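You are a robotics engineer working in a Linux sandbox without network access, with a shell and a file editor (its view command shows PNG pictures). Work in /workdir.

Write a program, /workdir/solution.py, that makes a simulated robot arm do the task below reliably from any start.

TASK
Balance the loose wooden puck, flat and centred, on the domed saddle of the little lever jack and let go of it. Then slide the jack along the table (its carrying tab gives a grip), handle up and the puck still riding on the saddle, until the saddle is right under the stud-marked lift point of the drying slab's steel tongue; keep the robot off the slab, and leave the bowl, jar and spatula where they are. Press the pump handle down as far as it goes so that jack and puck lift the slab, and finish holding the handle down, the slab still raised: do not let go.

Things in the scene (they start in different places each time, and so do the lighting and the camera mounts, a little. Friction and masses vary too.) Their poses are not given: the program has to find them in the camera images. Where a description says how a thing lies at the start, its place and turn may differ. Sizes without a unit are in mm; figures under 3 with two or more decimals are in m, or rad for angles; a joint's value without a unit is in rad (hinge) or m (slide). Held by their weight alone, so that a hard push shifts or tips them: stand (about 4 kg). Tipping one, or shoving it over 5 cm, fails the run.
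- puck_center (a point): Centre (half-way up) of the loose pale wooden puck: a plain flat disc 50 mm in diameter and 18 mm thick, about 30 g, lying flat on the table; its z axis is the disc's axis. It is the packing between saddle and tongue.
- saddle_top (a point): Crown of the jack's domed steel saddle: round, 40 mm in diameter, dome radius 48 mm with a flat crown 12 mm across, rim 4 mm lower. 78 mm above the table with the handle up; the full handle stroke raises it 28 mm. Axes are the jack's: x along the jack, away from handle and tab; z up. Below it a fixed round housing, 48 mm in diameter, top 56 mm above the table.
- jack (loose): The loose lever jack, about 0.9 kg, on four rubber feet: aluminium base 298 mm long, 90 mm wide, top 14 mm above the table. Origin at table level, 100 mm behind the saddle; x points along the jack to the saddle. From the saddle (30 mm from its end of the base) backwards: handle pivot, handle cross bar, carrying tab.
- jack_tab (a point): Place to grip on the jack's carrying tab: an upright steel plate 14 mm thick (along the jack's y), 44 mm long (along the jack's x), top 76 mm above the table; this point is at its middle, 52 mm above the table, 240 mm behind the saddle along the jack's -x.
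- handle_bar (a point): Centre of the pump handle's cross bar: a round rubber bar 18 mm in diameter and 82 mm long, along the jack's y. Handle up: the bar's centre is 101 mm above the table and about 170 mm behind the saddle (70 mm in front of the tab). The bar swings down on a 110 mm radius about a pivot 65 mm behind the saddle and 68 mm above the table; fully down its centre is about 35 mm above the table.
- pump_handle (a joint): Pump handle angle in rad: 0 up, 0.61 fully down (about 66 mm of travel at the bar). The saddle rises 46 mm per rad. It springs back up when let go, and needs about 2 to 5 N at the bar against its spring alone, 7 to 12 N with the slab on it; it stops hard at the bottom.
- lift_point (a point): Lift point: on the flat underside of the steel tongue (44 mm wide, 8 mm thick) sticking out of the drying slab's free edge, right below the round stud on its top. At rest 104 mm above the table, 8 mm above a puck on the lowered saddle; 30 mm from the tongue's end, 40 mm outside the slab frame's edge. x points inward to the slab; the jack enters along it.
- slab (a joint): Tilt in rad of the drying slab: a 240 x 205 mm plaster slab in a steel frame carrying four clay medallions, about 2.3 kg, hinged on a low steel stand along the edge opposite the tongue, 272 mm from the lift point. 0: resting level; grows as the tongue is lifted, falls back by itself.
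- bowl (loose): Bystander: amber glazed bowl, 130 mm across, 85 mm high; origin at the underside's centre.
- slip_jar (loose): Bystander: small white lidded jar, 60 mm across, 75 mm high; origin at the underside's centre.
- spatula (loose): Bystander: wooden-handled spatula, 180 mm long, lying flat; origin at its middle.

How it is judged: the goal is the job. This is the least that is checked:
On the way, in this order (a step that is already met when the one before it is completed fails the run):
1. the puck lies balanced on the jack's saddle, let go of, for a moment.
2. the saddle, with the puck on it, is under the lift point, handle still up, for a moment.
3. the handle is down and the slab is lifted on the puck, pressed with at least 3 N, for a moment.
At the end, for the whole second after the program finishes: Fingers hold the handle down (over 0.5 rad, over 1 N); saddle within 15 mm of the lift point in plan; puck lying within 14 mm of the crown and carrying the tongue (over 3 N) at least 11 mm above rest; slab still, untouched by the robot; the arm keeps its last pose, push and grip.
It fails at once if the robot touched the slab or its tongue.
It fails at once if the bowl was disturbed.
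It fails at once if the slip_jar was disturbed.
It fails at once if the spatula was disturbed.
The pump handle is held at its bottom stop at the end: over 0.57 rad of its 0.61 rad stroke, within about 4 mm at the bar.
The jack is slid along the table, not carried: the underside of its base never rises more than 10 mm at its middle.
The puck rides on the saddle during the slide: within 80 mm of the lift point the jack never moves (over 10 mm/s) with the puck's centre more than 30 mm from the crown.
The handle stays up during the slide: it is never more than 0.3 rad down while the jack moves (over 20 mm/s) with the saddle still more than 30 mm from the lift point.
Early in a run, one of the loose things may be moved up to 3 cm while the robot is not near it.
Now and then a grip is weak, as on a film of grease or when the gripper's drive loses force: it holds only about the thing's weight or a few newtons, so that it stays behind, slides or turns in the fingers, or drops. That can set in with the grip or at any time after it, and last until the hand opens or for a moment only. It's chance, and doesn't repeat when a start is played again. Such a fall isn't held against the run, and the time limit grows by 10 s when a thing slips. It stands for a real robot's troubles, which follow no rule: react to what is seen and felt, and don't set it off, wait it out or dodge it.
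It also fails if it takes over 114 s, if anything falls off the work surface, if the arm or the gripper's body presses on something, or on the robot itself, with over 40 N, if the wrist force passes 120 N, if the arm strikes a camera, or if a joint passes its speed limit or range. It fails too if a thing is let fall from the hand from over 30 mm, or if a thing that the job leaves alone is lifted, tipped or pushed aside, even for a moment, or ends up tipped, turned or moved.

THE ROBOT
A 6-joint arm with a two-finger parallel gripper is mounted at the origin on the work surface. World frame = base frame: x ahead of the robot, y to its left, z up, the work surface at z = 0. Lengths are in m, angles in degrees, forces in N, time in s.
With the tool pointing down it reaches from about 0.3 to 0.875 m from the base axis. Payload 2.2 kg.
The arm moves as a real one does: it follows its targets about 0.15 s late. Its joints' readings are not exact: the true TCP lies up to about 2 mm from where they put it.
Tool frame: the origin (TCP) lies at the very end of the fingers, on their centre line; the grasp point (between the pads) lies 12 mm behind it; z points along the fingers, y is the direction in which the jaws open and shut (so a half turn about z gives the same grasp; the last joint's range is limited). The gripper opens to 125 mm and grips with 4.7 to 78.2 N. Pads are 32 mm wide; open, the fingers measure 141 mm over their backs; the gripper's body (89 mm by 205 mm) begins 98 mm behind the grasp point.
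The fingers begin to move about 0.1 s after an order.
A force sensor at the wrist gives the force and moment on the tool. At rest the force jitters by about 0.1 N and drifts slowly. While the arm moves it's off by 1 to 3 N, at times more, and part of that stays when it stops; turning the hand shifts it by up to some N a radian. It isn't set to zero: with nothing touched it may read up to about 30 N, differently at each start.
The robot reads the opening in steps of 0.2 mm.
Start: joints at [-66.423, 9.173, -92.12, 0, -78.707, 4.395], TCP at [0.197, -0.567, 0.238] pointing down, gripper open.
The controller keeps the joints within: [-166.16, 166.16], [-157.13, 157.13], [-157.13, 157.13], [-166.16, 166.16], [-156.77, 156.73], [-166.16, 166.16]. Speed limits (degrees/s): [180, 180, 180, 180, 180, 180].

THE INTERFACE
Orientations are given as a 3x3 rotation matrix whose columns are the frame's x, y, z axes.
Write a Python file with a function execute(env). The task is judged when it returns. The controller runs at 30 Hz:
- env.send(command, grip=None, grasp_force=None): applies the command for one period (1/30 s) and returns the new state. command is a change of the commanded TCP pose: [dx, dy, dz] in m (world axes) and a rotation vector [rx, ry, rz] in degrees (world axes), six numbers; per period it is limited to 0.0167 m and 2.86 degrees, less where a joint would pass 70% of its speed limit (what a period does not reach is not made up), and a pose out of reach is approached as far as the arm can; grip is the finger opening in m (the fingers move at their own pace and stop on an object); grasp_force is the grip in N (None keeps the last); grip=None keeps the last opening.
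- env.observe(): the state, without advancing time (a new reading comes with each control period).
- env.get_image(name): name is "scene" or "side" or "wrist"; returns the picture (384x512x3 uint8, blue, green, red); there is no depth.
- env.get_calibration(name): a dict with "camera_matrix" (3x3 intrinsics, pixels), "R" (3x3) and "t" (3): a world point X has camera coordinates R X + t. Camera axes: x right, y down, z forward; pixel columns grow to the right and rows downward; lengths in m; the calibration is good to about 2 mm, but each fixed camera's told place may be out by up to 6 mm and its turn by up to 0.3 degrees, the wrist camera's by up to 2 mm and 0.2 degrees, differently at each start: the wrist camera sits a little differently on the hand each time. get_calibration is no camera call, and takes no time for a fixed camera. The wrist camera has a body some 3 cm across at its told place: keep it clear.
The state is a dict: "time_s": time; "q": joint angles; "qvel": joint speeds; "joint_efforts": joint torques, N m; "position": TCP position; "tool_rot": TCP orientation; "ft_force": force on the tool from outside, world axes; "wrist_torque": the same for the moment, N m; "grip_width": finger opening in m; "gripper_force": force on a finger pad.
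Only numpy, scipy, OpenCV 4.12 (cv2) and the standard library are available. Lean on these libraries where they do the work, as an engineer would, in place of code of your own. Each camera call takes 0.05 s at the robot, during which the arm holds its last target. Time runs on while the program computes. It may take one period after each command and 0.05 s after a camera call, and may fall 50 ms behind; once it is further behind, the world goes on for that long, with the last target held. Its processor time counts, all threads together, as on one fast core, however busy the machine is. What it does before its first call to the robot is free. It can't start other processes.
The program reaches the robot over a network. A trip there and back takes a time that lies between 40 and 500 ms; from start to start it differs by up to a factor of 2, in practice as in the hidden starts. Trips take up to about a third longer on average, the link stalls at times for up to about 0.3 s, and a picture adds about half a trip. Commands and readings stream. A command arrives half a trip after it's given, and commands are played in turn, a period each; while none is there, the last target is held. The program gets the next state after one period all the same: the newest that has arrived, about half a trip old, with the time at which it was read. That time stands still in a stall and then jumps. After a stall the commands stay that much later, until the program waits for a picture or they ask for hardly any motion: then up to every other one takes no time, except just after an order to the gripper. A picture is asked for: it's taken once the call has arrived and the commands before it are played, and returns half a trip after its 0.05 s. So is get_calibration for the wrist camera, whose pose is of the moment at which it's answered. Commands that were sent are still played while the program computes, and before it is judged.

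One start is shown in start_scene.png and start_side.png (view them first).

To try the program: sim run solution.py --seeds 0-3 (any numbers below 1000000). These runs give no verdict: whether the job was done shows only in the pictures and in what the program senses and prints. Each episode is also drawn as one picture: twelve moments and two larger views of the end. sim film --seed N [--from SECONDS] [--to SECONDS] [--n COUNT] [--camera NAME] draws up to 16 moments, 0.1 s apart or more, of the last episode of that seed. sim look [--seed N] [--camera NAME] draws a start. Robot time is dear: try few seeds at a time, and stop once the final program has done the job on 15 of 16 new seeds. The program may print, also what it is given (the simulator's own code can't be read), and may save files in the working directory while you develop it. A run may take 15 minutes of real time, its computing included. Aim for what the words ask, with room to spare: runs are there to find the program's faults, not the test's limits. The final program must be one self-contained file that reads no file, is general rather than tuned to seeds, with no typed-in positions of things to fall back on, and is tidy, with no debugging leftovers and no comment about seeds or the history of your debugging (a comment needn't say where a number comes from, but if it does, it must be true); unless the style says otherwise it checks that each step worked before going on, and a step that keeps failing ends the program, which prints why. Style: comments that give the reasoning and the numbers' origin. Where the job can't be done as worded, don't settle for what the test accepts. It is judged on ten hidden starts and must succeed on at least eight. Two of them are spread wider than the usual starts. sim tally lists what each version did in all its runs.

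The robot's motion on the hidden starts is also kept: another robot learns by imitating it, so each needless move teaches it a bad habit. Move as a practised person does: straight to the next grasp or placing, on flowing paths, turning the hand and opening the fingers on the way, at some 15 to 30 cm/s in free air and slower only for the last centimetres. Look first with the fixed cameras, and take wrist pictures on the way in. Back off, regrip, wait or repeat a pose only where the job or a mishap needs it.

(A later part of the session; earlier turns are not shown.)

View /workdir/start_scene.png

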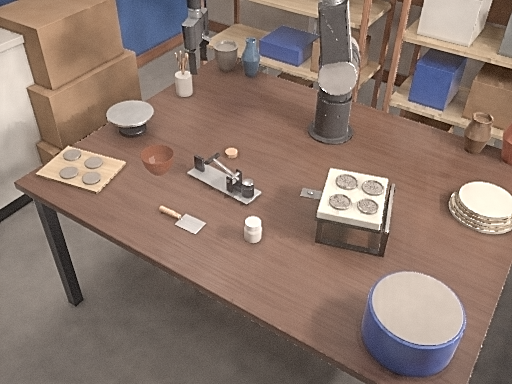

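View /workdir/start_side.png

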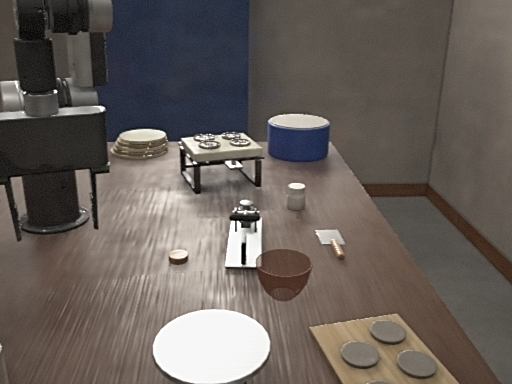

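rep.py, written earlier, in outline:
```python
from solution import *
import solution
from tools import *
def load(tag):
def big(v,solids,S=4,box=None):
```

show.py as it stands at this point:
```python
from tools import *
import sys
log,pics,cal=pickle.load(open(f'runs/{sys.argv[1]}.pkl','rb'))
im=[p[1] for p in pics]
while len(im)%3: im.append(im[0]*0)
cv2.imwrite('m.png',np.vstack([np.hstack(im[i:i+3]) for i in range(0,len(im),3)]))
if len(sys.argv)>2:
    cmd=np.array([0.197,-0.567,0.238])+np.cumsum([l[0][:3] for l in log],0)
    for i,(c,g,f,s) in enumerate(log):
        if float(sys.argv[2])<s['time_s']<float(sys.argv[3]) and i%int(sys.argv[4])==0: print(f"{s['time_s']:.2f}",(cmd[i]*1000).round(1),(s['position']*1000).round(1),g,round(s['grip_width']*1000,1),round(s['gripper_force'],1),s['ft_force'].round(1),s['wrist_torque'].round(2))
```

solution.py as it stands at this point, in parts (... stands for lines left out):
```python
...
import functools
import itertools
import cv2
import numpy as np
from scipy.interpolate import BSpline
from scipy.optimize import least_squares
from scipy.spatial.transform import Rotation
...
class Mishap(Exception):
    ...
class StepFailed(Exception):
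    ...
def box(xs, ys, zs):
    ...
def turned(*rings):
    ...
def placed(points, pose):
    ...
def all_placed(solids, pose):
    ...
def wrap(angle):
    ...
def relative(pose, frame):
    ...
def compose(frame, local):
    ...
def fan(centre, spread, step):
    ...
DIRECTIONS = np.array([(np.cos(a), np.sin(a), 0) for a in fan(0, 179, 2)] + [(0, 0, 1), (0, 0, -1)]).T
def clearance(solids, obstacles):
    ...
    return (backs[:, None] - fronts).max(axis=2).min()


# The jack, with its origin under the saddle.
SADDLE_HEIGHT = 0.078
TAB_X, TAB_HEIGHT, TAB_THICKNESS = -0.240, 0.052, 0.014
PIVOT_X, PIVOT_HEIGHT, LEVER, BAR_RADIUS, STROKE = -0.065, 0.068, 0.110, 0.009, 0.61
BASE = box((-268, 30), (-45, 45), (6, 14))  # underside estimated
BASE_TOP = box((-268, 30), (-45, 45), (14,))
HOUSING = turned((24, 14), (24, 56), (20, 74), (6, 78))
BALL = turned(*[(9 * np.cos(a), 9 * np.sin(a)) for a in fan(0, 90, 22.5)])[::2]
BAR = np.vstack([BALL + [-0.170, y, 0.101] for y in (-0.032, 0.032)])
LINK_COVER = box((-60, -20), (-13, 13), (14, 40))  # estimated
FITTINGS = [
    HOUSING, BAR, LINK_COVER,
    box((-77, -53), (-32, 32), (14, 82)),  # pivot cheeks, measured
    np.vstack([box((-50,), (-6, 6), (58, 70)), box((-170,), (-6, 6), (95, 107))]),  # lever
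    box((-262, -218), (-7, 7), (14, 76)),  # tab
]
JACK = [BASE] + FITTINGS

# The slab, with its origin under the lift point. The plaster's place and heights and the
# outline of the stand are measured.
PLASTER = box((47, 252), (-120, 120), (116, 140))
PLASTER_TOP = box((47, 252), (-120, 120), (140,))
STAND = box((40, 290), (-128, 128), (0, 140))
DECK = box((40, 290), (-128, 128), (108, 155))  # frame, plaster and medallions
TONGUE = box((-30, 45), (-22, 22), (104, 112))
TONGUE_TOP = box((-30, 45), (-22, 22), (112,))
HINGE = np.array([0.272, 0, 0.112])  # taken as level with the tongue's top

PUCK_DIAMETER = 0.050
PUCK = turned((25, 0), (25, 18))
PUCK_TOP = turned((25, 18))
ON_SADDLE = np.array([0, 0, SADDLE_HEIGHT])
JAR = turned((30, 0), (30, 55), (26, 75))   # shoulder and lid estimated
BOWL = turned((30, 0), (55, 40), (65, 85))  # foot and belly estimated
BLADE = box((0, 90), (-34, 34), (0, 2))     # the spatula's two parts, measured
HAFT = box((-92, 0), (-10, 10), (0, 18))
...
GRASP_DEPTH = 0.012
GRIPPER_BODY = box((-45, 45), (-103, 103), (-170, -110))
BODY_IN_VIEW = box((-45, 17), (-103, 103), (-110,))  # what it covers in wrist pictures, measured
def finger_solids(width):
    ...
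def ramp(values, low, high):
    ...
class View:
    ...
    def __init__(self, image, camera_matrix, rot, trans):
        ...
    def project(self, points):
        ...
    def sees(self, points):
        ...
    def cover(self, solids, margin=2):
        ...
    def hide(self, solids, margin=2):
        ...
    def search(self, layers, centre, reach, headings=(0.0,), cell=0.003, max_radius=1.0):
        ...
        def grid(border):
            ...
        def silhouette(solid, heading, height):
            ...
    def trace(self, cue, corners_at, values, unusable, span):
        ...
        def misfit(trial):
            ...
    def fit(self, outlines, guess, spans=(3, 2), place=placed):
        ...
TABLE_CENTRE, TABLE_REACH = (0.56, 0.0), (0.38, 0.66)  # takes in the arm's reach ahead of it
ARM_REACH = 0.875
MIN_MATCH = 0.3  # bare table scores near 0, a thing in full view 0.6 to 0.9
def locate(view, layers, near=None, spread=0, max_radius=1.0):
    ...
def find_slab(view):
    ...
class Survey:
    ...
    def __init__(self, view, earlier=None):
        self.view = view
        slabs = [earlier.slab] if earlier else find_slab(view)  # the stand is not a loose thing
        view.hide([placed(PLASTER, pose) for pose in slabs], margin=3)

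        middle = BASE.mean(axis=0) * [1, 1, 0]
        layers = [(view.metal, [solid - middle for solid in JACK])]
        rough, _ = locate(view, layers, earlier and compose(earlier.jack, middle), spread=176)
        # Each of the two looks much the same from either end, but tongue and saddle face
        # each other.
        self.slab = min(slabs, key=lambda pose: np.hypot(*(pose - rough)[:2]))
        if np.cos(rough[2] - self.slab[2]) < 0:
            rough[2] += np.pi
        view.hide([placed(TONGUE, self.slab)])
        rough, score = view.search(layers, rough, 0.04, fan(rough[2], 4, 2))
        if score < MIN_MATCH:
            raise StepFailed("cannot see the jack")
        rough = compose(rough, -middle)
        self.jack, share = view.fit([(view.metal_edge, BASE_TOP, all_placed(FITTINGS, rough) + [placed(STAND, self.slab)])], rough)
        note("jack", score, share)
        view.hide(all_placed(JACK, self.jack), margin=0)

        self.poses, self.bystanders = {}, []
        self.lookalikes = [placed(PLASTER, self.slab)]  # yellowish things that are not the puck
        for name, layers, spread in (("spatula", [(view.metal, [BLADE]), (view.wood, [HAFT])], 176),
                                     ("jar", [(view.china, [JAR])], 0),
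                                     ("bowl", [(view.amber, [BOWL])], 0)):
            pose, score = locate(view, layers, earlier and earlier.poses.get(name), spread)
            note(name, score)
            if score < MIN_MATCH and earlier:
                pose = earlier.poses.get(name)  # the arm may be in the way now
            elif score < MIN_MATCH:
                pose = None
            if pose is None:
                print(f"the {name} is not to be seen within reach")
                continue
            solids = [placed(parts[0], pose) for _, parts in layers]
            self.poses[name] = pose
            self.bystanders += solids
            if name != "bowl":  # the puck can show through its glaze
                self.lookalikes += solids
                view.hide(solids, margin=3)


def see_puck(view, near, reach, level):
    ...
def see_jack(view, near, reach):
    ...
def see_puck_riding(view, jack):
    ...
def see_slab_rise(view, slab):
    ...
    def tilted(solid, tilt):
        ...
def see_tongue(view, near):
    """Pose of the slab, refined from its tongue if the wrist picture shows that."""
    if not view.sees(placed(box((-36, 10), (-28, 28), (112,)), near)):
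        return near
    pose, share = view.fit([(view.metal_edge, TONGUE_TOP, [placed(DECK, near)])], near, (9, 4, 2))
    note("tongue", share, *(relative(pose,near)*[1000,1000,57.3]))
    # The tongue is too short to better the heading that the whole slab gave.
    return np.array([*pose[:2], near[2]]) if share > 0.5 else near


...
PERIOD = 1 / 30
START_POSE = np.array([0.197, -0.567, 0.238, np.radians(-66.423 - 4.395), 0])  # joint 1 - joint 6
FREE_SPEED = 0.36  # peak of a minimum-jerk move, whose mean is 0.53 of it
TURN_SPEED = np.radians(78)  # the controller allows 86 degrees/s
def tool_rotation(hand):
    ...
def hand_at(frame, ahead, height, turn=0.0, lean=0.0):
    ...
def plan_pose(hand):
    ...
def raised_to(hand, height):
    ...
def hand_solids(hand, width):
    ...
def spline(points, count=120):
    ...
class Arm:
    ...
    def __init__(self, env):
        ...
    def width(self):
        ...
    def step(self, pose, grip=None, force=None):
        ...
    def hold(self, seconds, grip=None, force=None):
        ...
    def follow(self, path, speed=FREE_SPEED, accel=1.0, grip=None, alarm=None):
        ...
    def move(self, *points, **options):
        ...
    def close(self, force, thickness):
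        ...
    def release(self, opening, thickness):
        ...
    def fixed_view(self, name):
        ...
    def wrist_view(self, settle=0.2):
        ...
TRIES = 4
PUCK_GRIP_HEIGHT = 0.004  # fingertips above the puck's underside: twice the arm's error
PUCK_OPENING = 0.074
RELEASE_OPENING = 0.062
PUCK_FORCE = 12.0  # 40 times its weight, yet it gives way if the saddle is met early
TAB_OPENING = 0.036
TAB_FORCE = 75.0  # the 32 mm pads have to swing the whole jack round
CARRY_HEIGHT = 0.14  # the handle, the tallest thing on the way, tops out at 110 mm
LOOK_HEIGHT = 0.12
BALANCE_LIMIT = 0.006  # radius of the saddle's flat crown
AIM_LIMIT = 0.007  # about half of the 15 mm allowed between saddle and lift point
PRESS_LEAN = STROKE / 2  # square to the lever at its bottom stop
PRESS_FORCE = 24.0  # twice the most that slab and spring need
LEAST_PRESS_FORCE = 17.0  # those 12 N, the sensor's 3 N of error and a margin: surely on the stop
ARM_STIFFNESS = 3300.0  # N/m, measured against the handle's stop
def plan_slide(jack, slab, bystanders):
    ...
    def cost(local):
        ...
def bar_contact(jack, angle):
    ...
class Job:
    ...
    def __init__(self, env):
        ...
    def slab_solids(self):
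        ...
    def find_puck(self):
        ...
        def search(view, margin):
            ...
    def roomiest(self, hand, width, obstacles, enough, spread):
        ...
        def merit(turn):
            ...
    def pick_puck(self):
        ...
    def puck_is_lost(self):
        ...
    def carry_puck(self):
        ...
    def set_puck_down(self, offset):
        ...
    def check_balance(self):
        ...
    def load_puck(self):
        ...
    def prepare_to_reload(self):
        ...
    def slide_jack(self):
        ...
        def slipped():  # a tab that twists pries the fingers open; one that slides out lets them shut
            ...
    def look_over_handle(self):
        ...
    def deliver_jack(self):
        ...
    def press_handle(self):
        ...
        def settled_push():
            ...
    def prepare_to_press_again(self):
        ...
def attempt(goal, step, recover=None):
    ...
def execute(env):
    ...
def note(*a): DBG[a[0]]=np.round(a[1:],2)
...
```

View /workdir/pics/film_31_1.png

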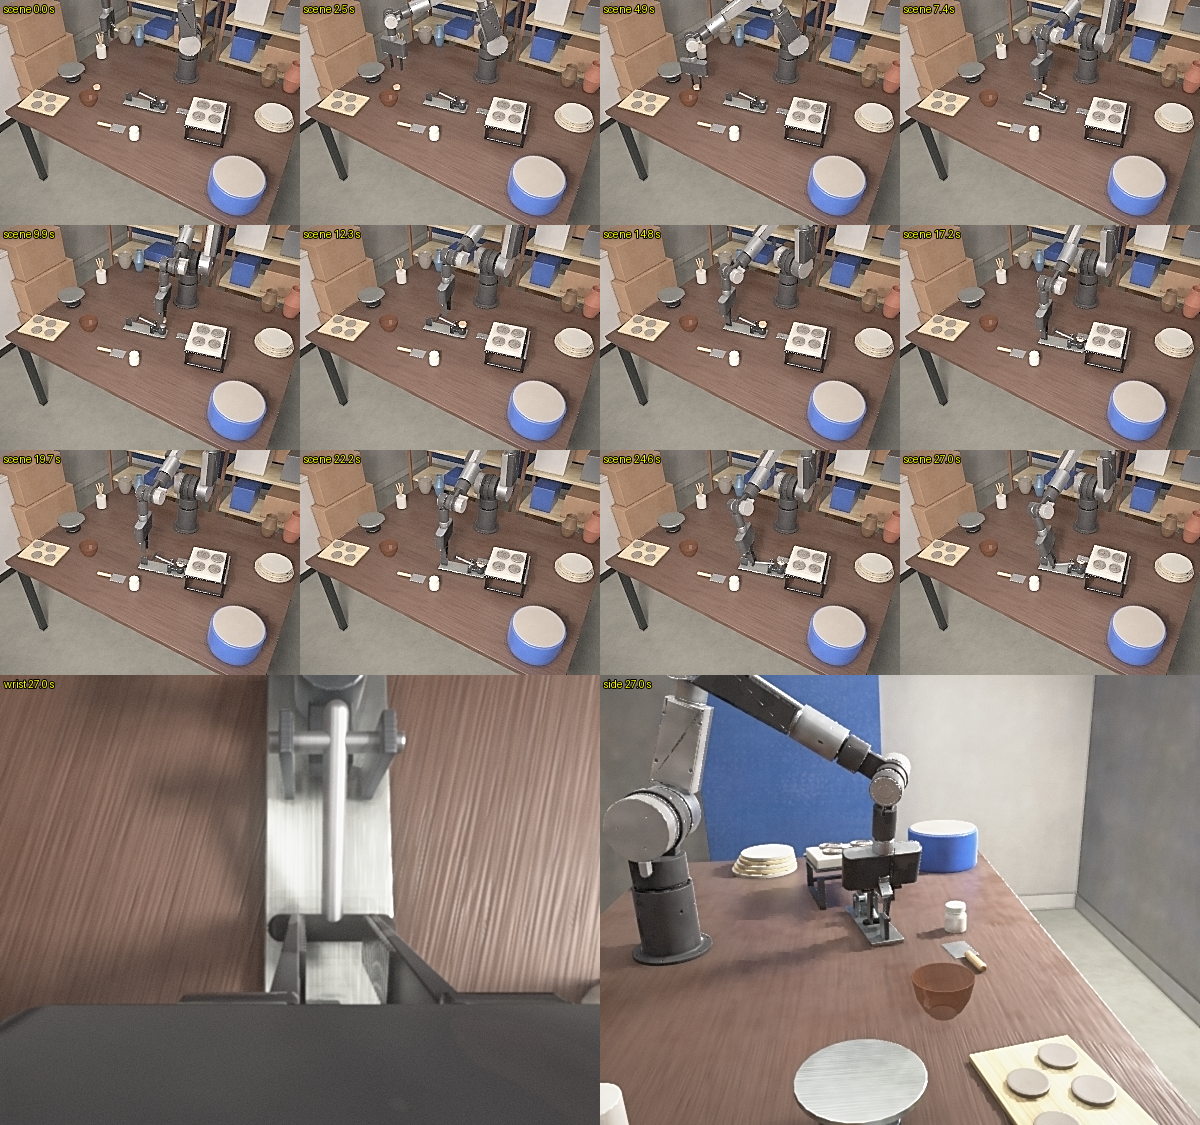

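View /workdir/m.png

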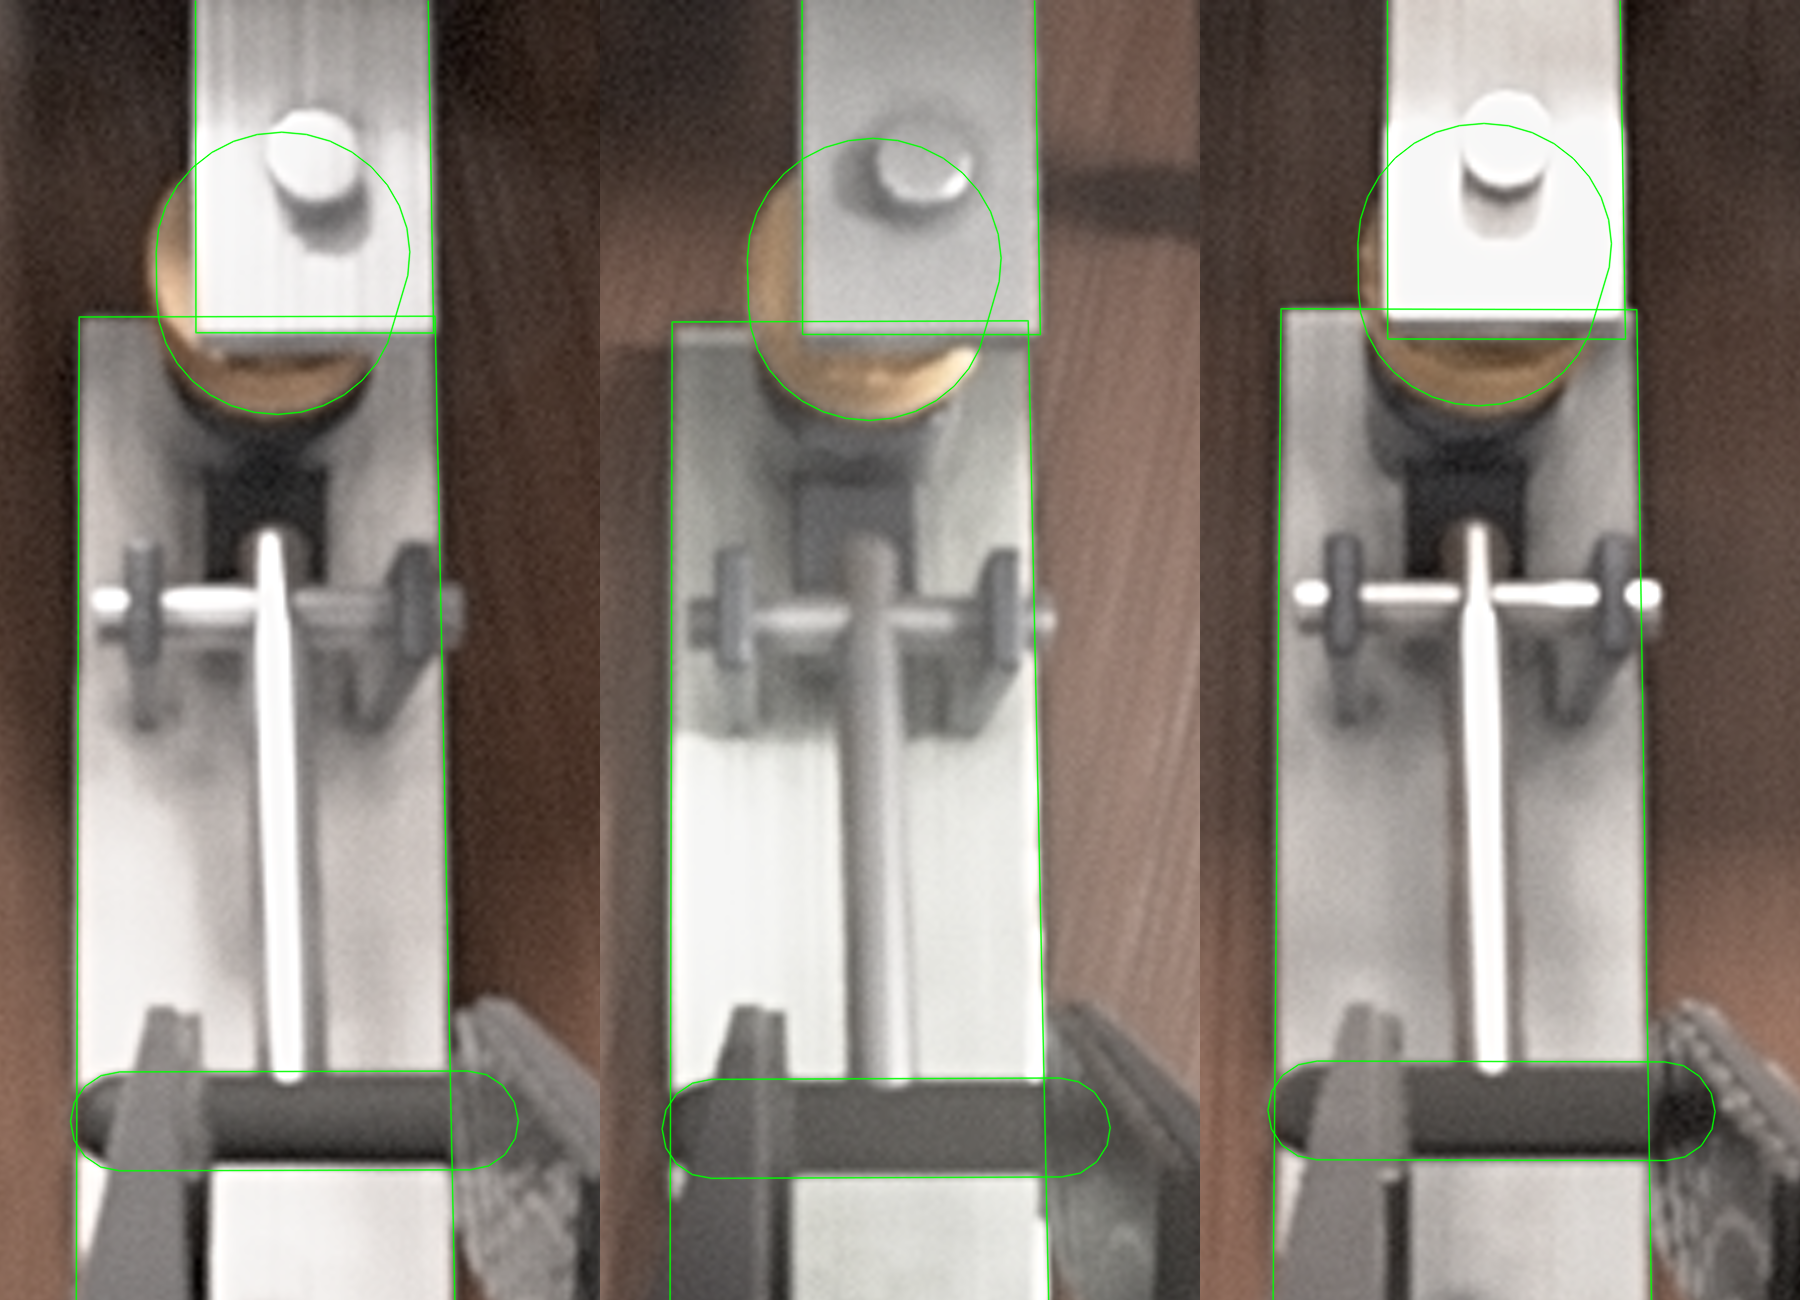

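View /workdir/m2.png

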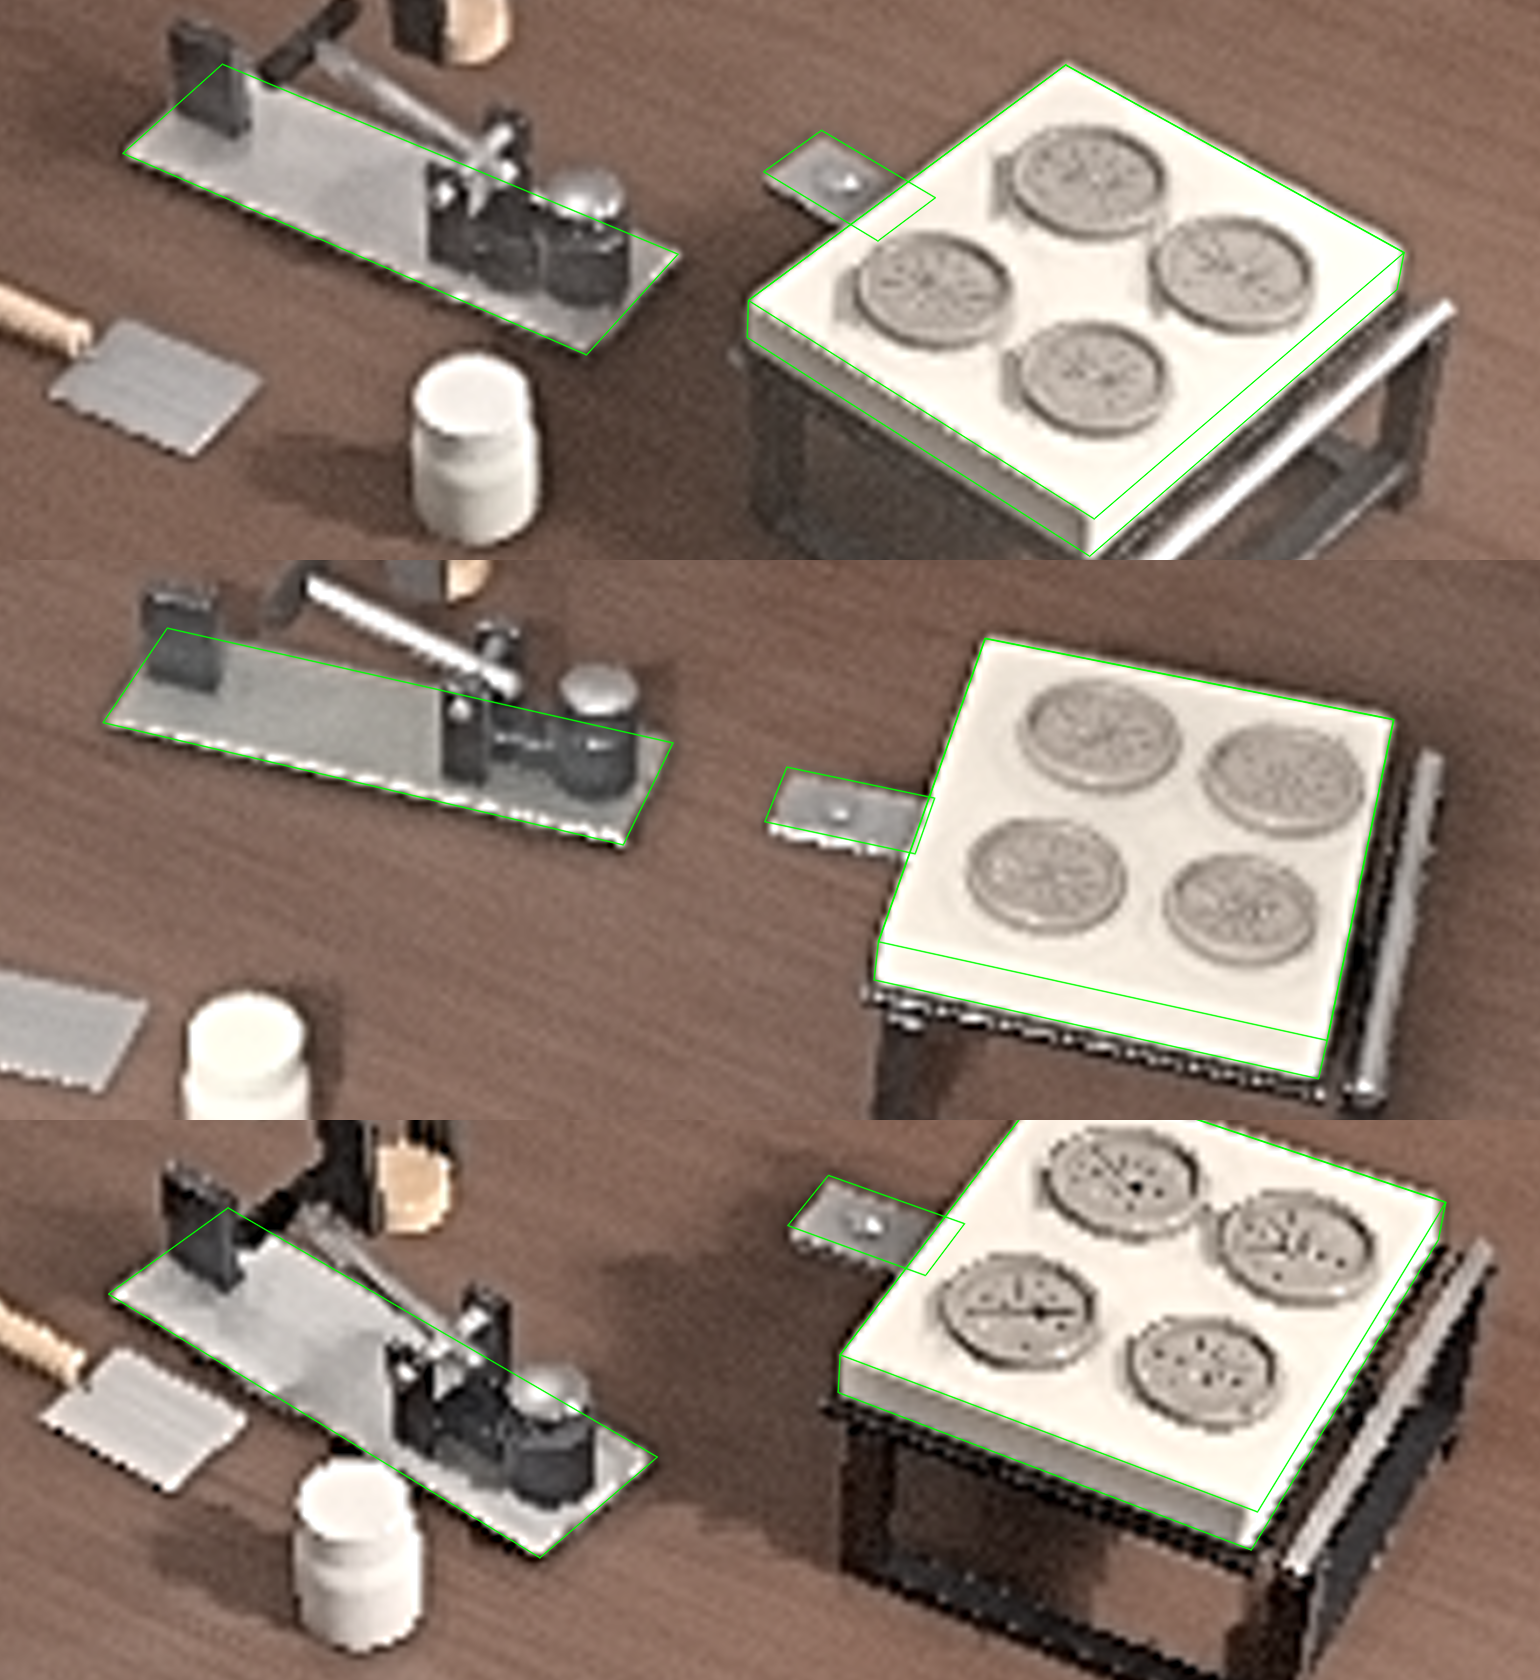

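```bash
cd /workdir; python3 - <<'E'
s=open('solution.py').read()
s=s.replace("view.fit([(view.metal_edge, TONGUE_TOP, [placed(DECK, near)])], near, (9, 4, 2))","view.fit([(view.light_edge, solid, [placed(DECK, near)]) for solid in (TONGUE_TOP, TONGUE)], near, (9, 4, 2, 2))")
s=s.replace("BASE = box((-268, 30), (-45, 45), (6, 14))","BASE = box((-268, 30), (-45, 45), (10, 14))")
s=s.replace("view.fit([(view.metal_edge, BASE_TOP, all_placed(FITTINGS, rough) + [placed(STAND, self.slab)])], rough)","view.fit([(view.metal_edge, BASE, all_placed(FITTINGS, rough) + [placed(STAND, self.slab)])], rough)")
s=s.replace("(116, 140))","(119, 143))").replace("(-120, 120), (140,))","(-120, 120), (143,))")
open('solution.py','w').write(s)
E
cat > cal.py <<'E'
from rep import *
import glob,sys
E=[]
for f in sorted(glob.glob('runs/*.pkl')):
    V=load(f[5:-4]); W=[v for v in V if v.name=='wrist']
    if len(W)<4: continue
    i=next(k for k in range(1,len(V)) if V[k].name=='scene')
    s=Survey(V[0]); s=Survey(V[i],s); w=V[i+1]; tip=w.st['position']
    w.hide([placed(PUCK+[0,0,tip[2]-.005],(*tip[:2],0))],5); w.hide(all_placed([TONGUE,DECK],s.slab),10)
    j=see_jack(w,s.jack,.03); pred=s.slab+(j-s.jack)*[1,1,0]
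    w=next(v for v in W if abs(v.st['tool_rot'][2,2])<.97); slab=see_tongue(w,pred); e=(slab-pred)[:2]*1000; E.append(e)
    print(f,e.round(1),DBG['tongue'],(relative(j,slab)*[1000,1000,57.3]).round())
print(np.mean(E,0),np.std(E,0))
E
python3 cal.py; python3 show.py 2817980 19.8 22.2 2
```

```text
runs/2817980.pkl [-1.4  5.2] [0.87 5.34 0.21 0.36] [-153.  102.   -2.]
runs/2891532.pkl [-0.   1.8] [0.93 1.76 0.36 0.52] [-118.  -61.   12.]
runs/3075824.pkl [-2.   5.4] [ 0.92  5.4   1.92 -0.11] [-100. -143.  -10.]
[-1.1487  4.1044] [0.8307 1.6367]
19.85 [553.9 -35.8  40.1] [554.9 -34.5  92.7] 0.036 36.1 0.0 [-4.5  0.7 -4.6] [-0.    0.05  0.07]
19.93 [553.9 -35.8  40. ] [554.5 -35.3  74.9] 0.036 36.1 0.0 [-4.4  0.2 -5.2] [0.   0.05 0.07]
19.97 [553.9 -35.8  40. ] [554.3 -35.5  66.5] 0.0 36.1 0.0 [-4.1  1.3 -4.2] [0.01 0.05 0.07]
20.05 [553.9 -35.8  40. ] [554.  -35.8  53.7] 0.0 36.1 0.0 [-5.   1.2 -4.7] [0.01 0.04 0.08]
20.12 [553.9 -35.8  40. ] [554.  -36.   47.2] 0.0 36.1 0.0 [-4.9  1.3 -4.6] [0.01 0.05 0.06]
20.19 [553.9 -35.8  40. ] [554.3 -35.9  43.6] 0.0 36.1 0.0 [-4.6  1.3 -3.8] [0.02 0.06 0.08]
20.25 [553.9 -35.8  40. ] [554.8 -35.8  42.7] 0.0 36.1 0.0 [-4.1  1.1 -3.7] [0.02 0.04 0.07]
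20.32 [553.9 -35.8  40. ] [555.3 -35.7  42.4] 0.0 29.9 0.0 [-4.2  0.9 -3.6] [0.   0.04 0.07]
20.37 [553.9 -35.8  40. ] [555.4 -35.6  42.2] 0.0 18.9 0.0 [-4.1  0.7 -3.4] [0.02 0.05 0.08]
20.45 [553.9 -35.8  40. ] [555.1 -35.6  42.2] None 13.8 75.0 [-4.6  0.9 -0.9] [-0.    0.19  0.02]
20.52 [554.6 -35.5  40. ] [555.1 -35.6  42.2] None 13.8 75.0 [-5.2  1.   1. ] [0.03 0.29 0.02]
20.59 [556.4 -34.6  40. ] [555.1 -35.6  42.1] None 13.8 75.0 [-5.5  0.8  3.3] [0.06 0.37 0.01]
20.66 [558.7 -33.2  40. ] [555.2 -35.6  42.2] None 13.8 75.0 [-5.7  0.7  3.9] [0.07 0.42 0.01]
20.72 [558.8 -30.5  40. ] [555.1 -35.6  42.2] None 13.8 75.0 [-5.6  0.8  3.9] [ 0.07  0.41 -0.  ]
20.78 [558.5 -28.9  40. ] [555.1 -35.6  42.1] None 13.8 75.0 [-5.7  0.6  4.5] [ 0.05  0.44 -0.01]
20.85 [558.4 -28.5  40. ] [555.1 -35.6  42.1] None 13.8 75.0 [-6.7  0.6  8.4] [0.07 0.6  0.02]
20.92 [558.4 -28.5  40. ] [555.1 -35.6  42.1] None 13.8 75.0 [-10.3  -0.8  12.6] [-0.13  1.3   0.09]
20.98 [558.4 -28.5  40. ] [555.7 -35.4  42.1] None 13.8 75.1 [-11.3  -2.1  13.8] [-0.32  1.39  0.28]
21.03 [558.4 -28.5  40. ] [557.3 -34.7  42.1] 0.036 13.8 75.1 [-9.  -3.9 11.7] [-0.67  1.1   0.49]
21.11 [558.4 -28.5  40. ] [558.2 -33.6  42.1] 0.036 13.8 75.1 [-7.5 -6.3 10. ] [-1.05  0.77  0.54]
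21.18 [558.4 -28.5  40. ] [558.6 -32.7  42.2] 0.036 13.8 75.0 [-6.3 -7.   8.2] [-1.18  0.51  0.56]
21.25 [558.4 -28.5  40. ] [558.7 -32.3  42.1] 0.036 13.8 75.0 [-5.9 -7.7  8.1] [-1.25  0.47  0.56]
21.32 [558.4 -28.5  40. ] [558.7 -32.2  42.1] 0.036 13.8 75.0 [-6.1 -7.9  8.2] [-1.24  0.44  0.57]
21.39 [558.4 -28.5  40. ] [559.  -30.9  41.7] 0.036 15.8 0.0 [-4.   1.1 -2.3] [ 0.14 -0.05  0.02]
21.45 [558.4 -28.5  40. ] [557.4 -28.3  39.7] 0.036 26.6 0.0 [-4.8  3.5 -4.9] [0.35 0.11 0.07]
21.52 [558.4 -28.5  40.5] [558.1 -28.7  39.9] None 33.7 0.0 [-4.   0.1 -3.8] [-0.09 -0.02  0.06]
21.58 [558.4 -28.5  43.3] [558.4 -28.3  40.2] None 35.5 0.0 [-4.2  1.1 -2.8] [0.05 0.02 0.06]
21.66 [558.4 -28.5  49.9] [557.5 -28.4  39.5] None 35.9 0.0 [-4.7  0.9 -4. ] [0.01 0.09 0.07]
21.73 [558.4 -28.5  60.9] [558.2 -28.3  39.9] None 36.1 0.0 [-3.9  0.4 -2.5] [0.02 0.   0.07]
21.78 [558.4 -28.5  76.1] [558.2 -28.3  40. ] None 36.1 0.0 [-4.2  1.1 -3.3] [0.01 0.04 0.06]
21.86 [558.4 -28.5  94.8] [558.  -28.4  39.8] None 36.1 0.0 [-4.6  0.9 -3.5] [0.01 0.09 0.07]
21.92 [558.4 -28.5 115.9] [557.9 -28.2  40.7] None 36.1 0.0 [-4.4  1.  -4.3] [ 0.04 -0.    0.08]
21.98 [557.8 -25.9 137.3] [556.9 -28.2  44.6] None 36.1 0.0 [-4.9  0.2 -4.8] [0.01 0.07 0.06]
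22.06 [554.1 -10.  150.8] [556.7 -28.2  54. ] None 36.1 0.0 [-3.5  0.3 -5.3] [0.03 0.07 0.07]
22.11 [550.1   7.5 157.5] [557.2 -28.2  63.5] None 36.1 0.0 [-3.4  1.9 -5.2] [0.01 0.05 0.07]
22.19 [546.7  22.2 161.2] [558.1 -28.1  83.6] None 36.1 0.0 [-3.9  1.6 -5. ] [0.02 0.05 0.07]
```

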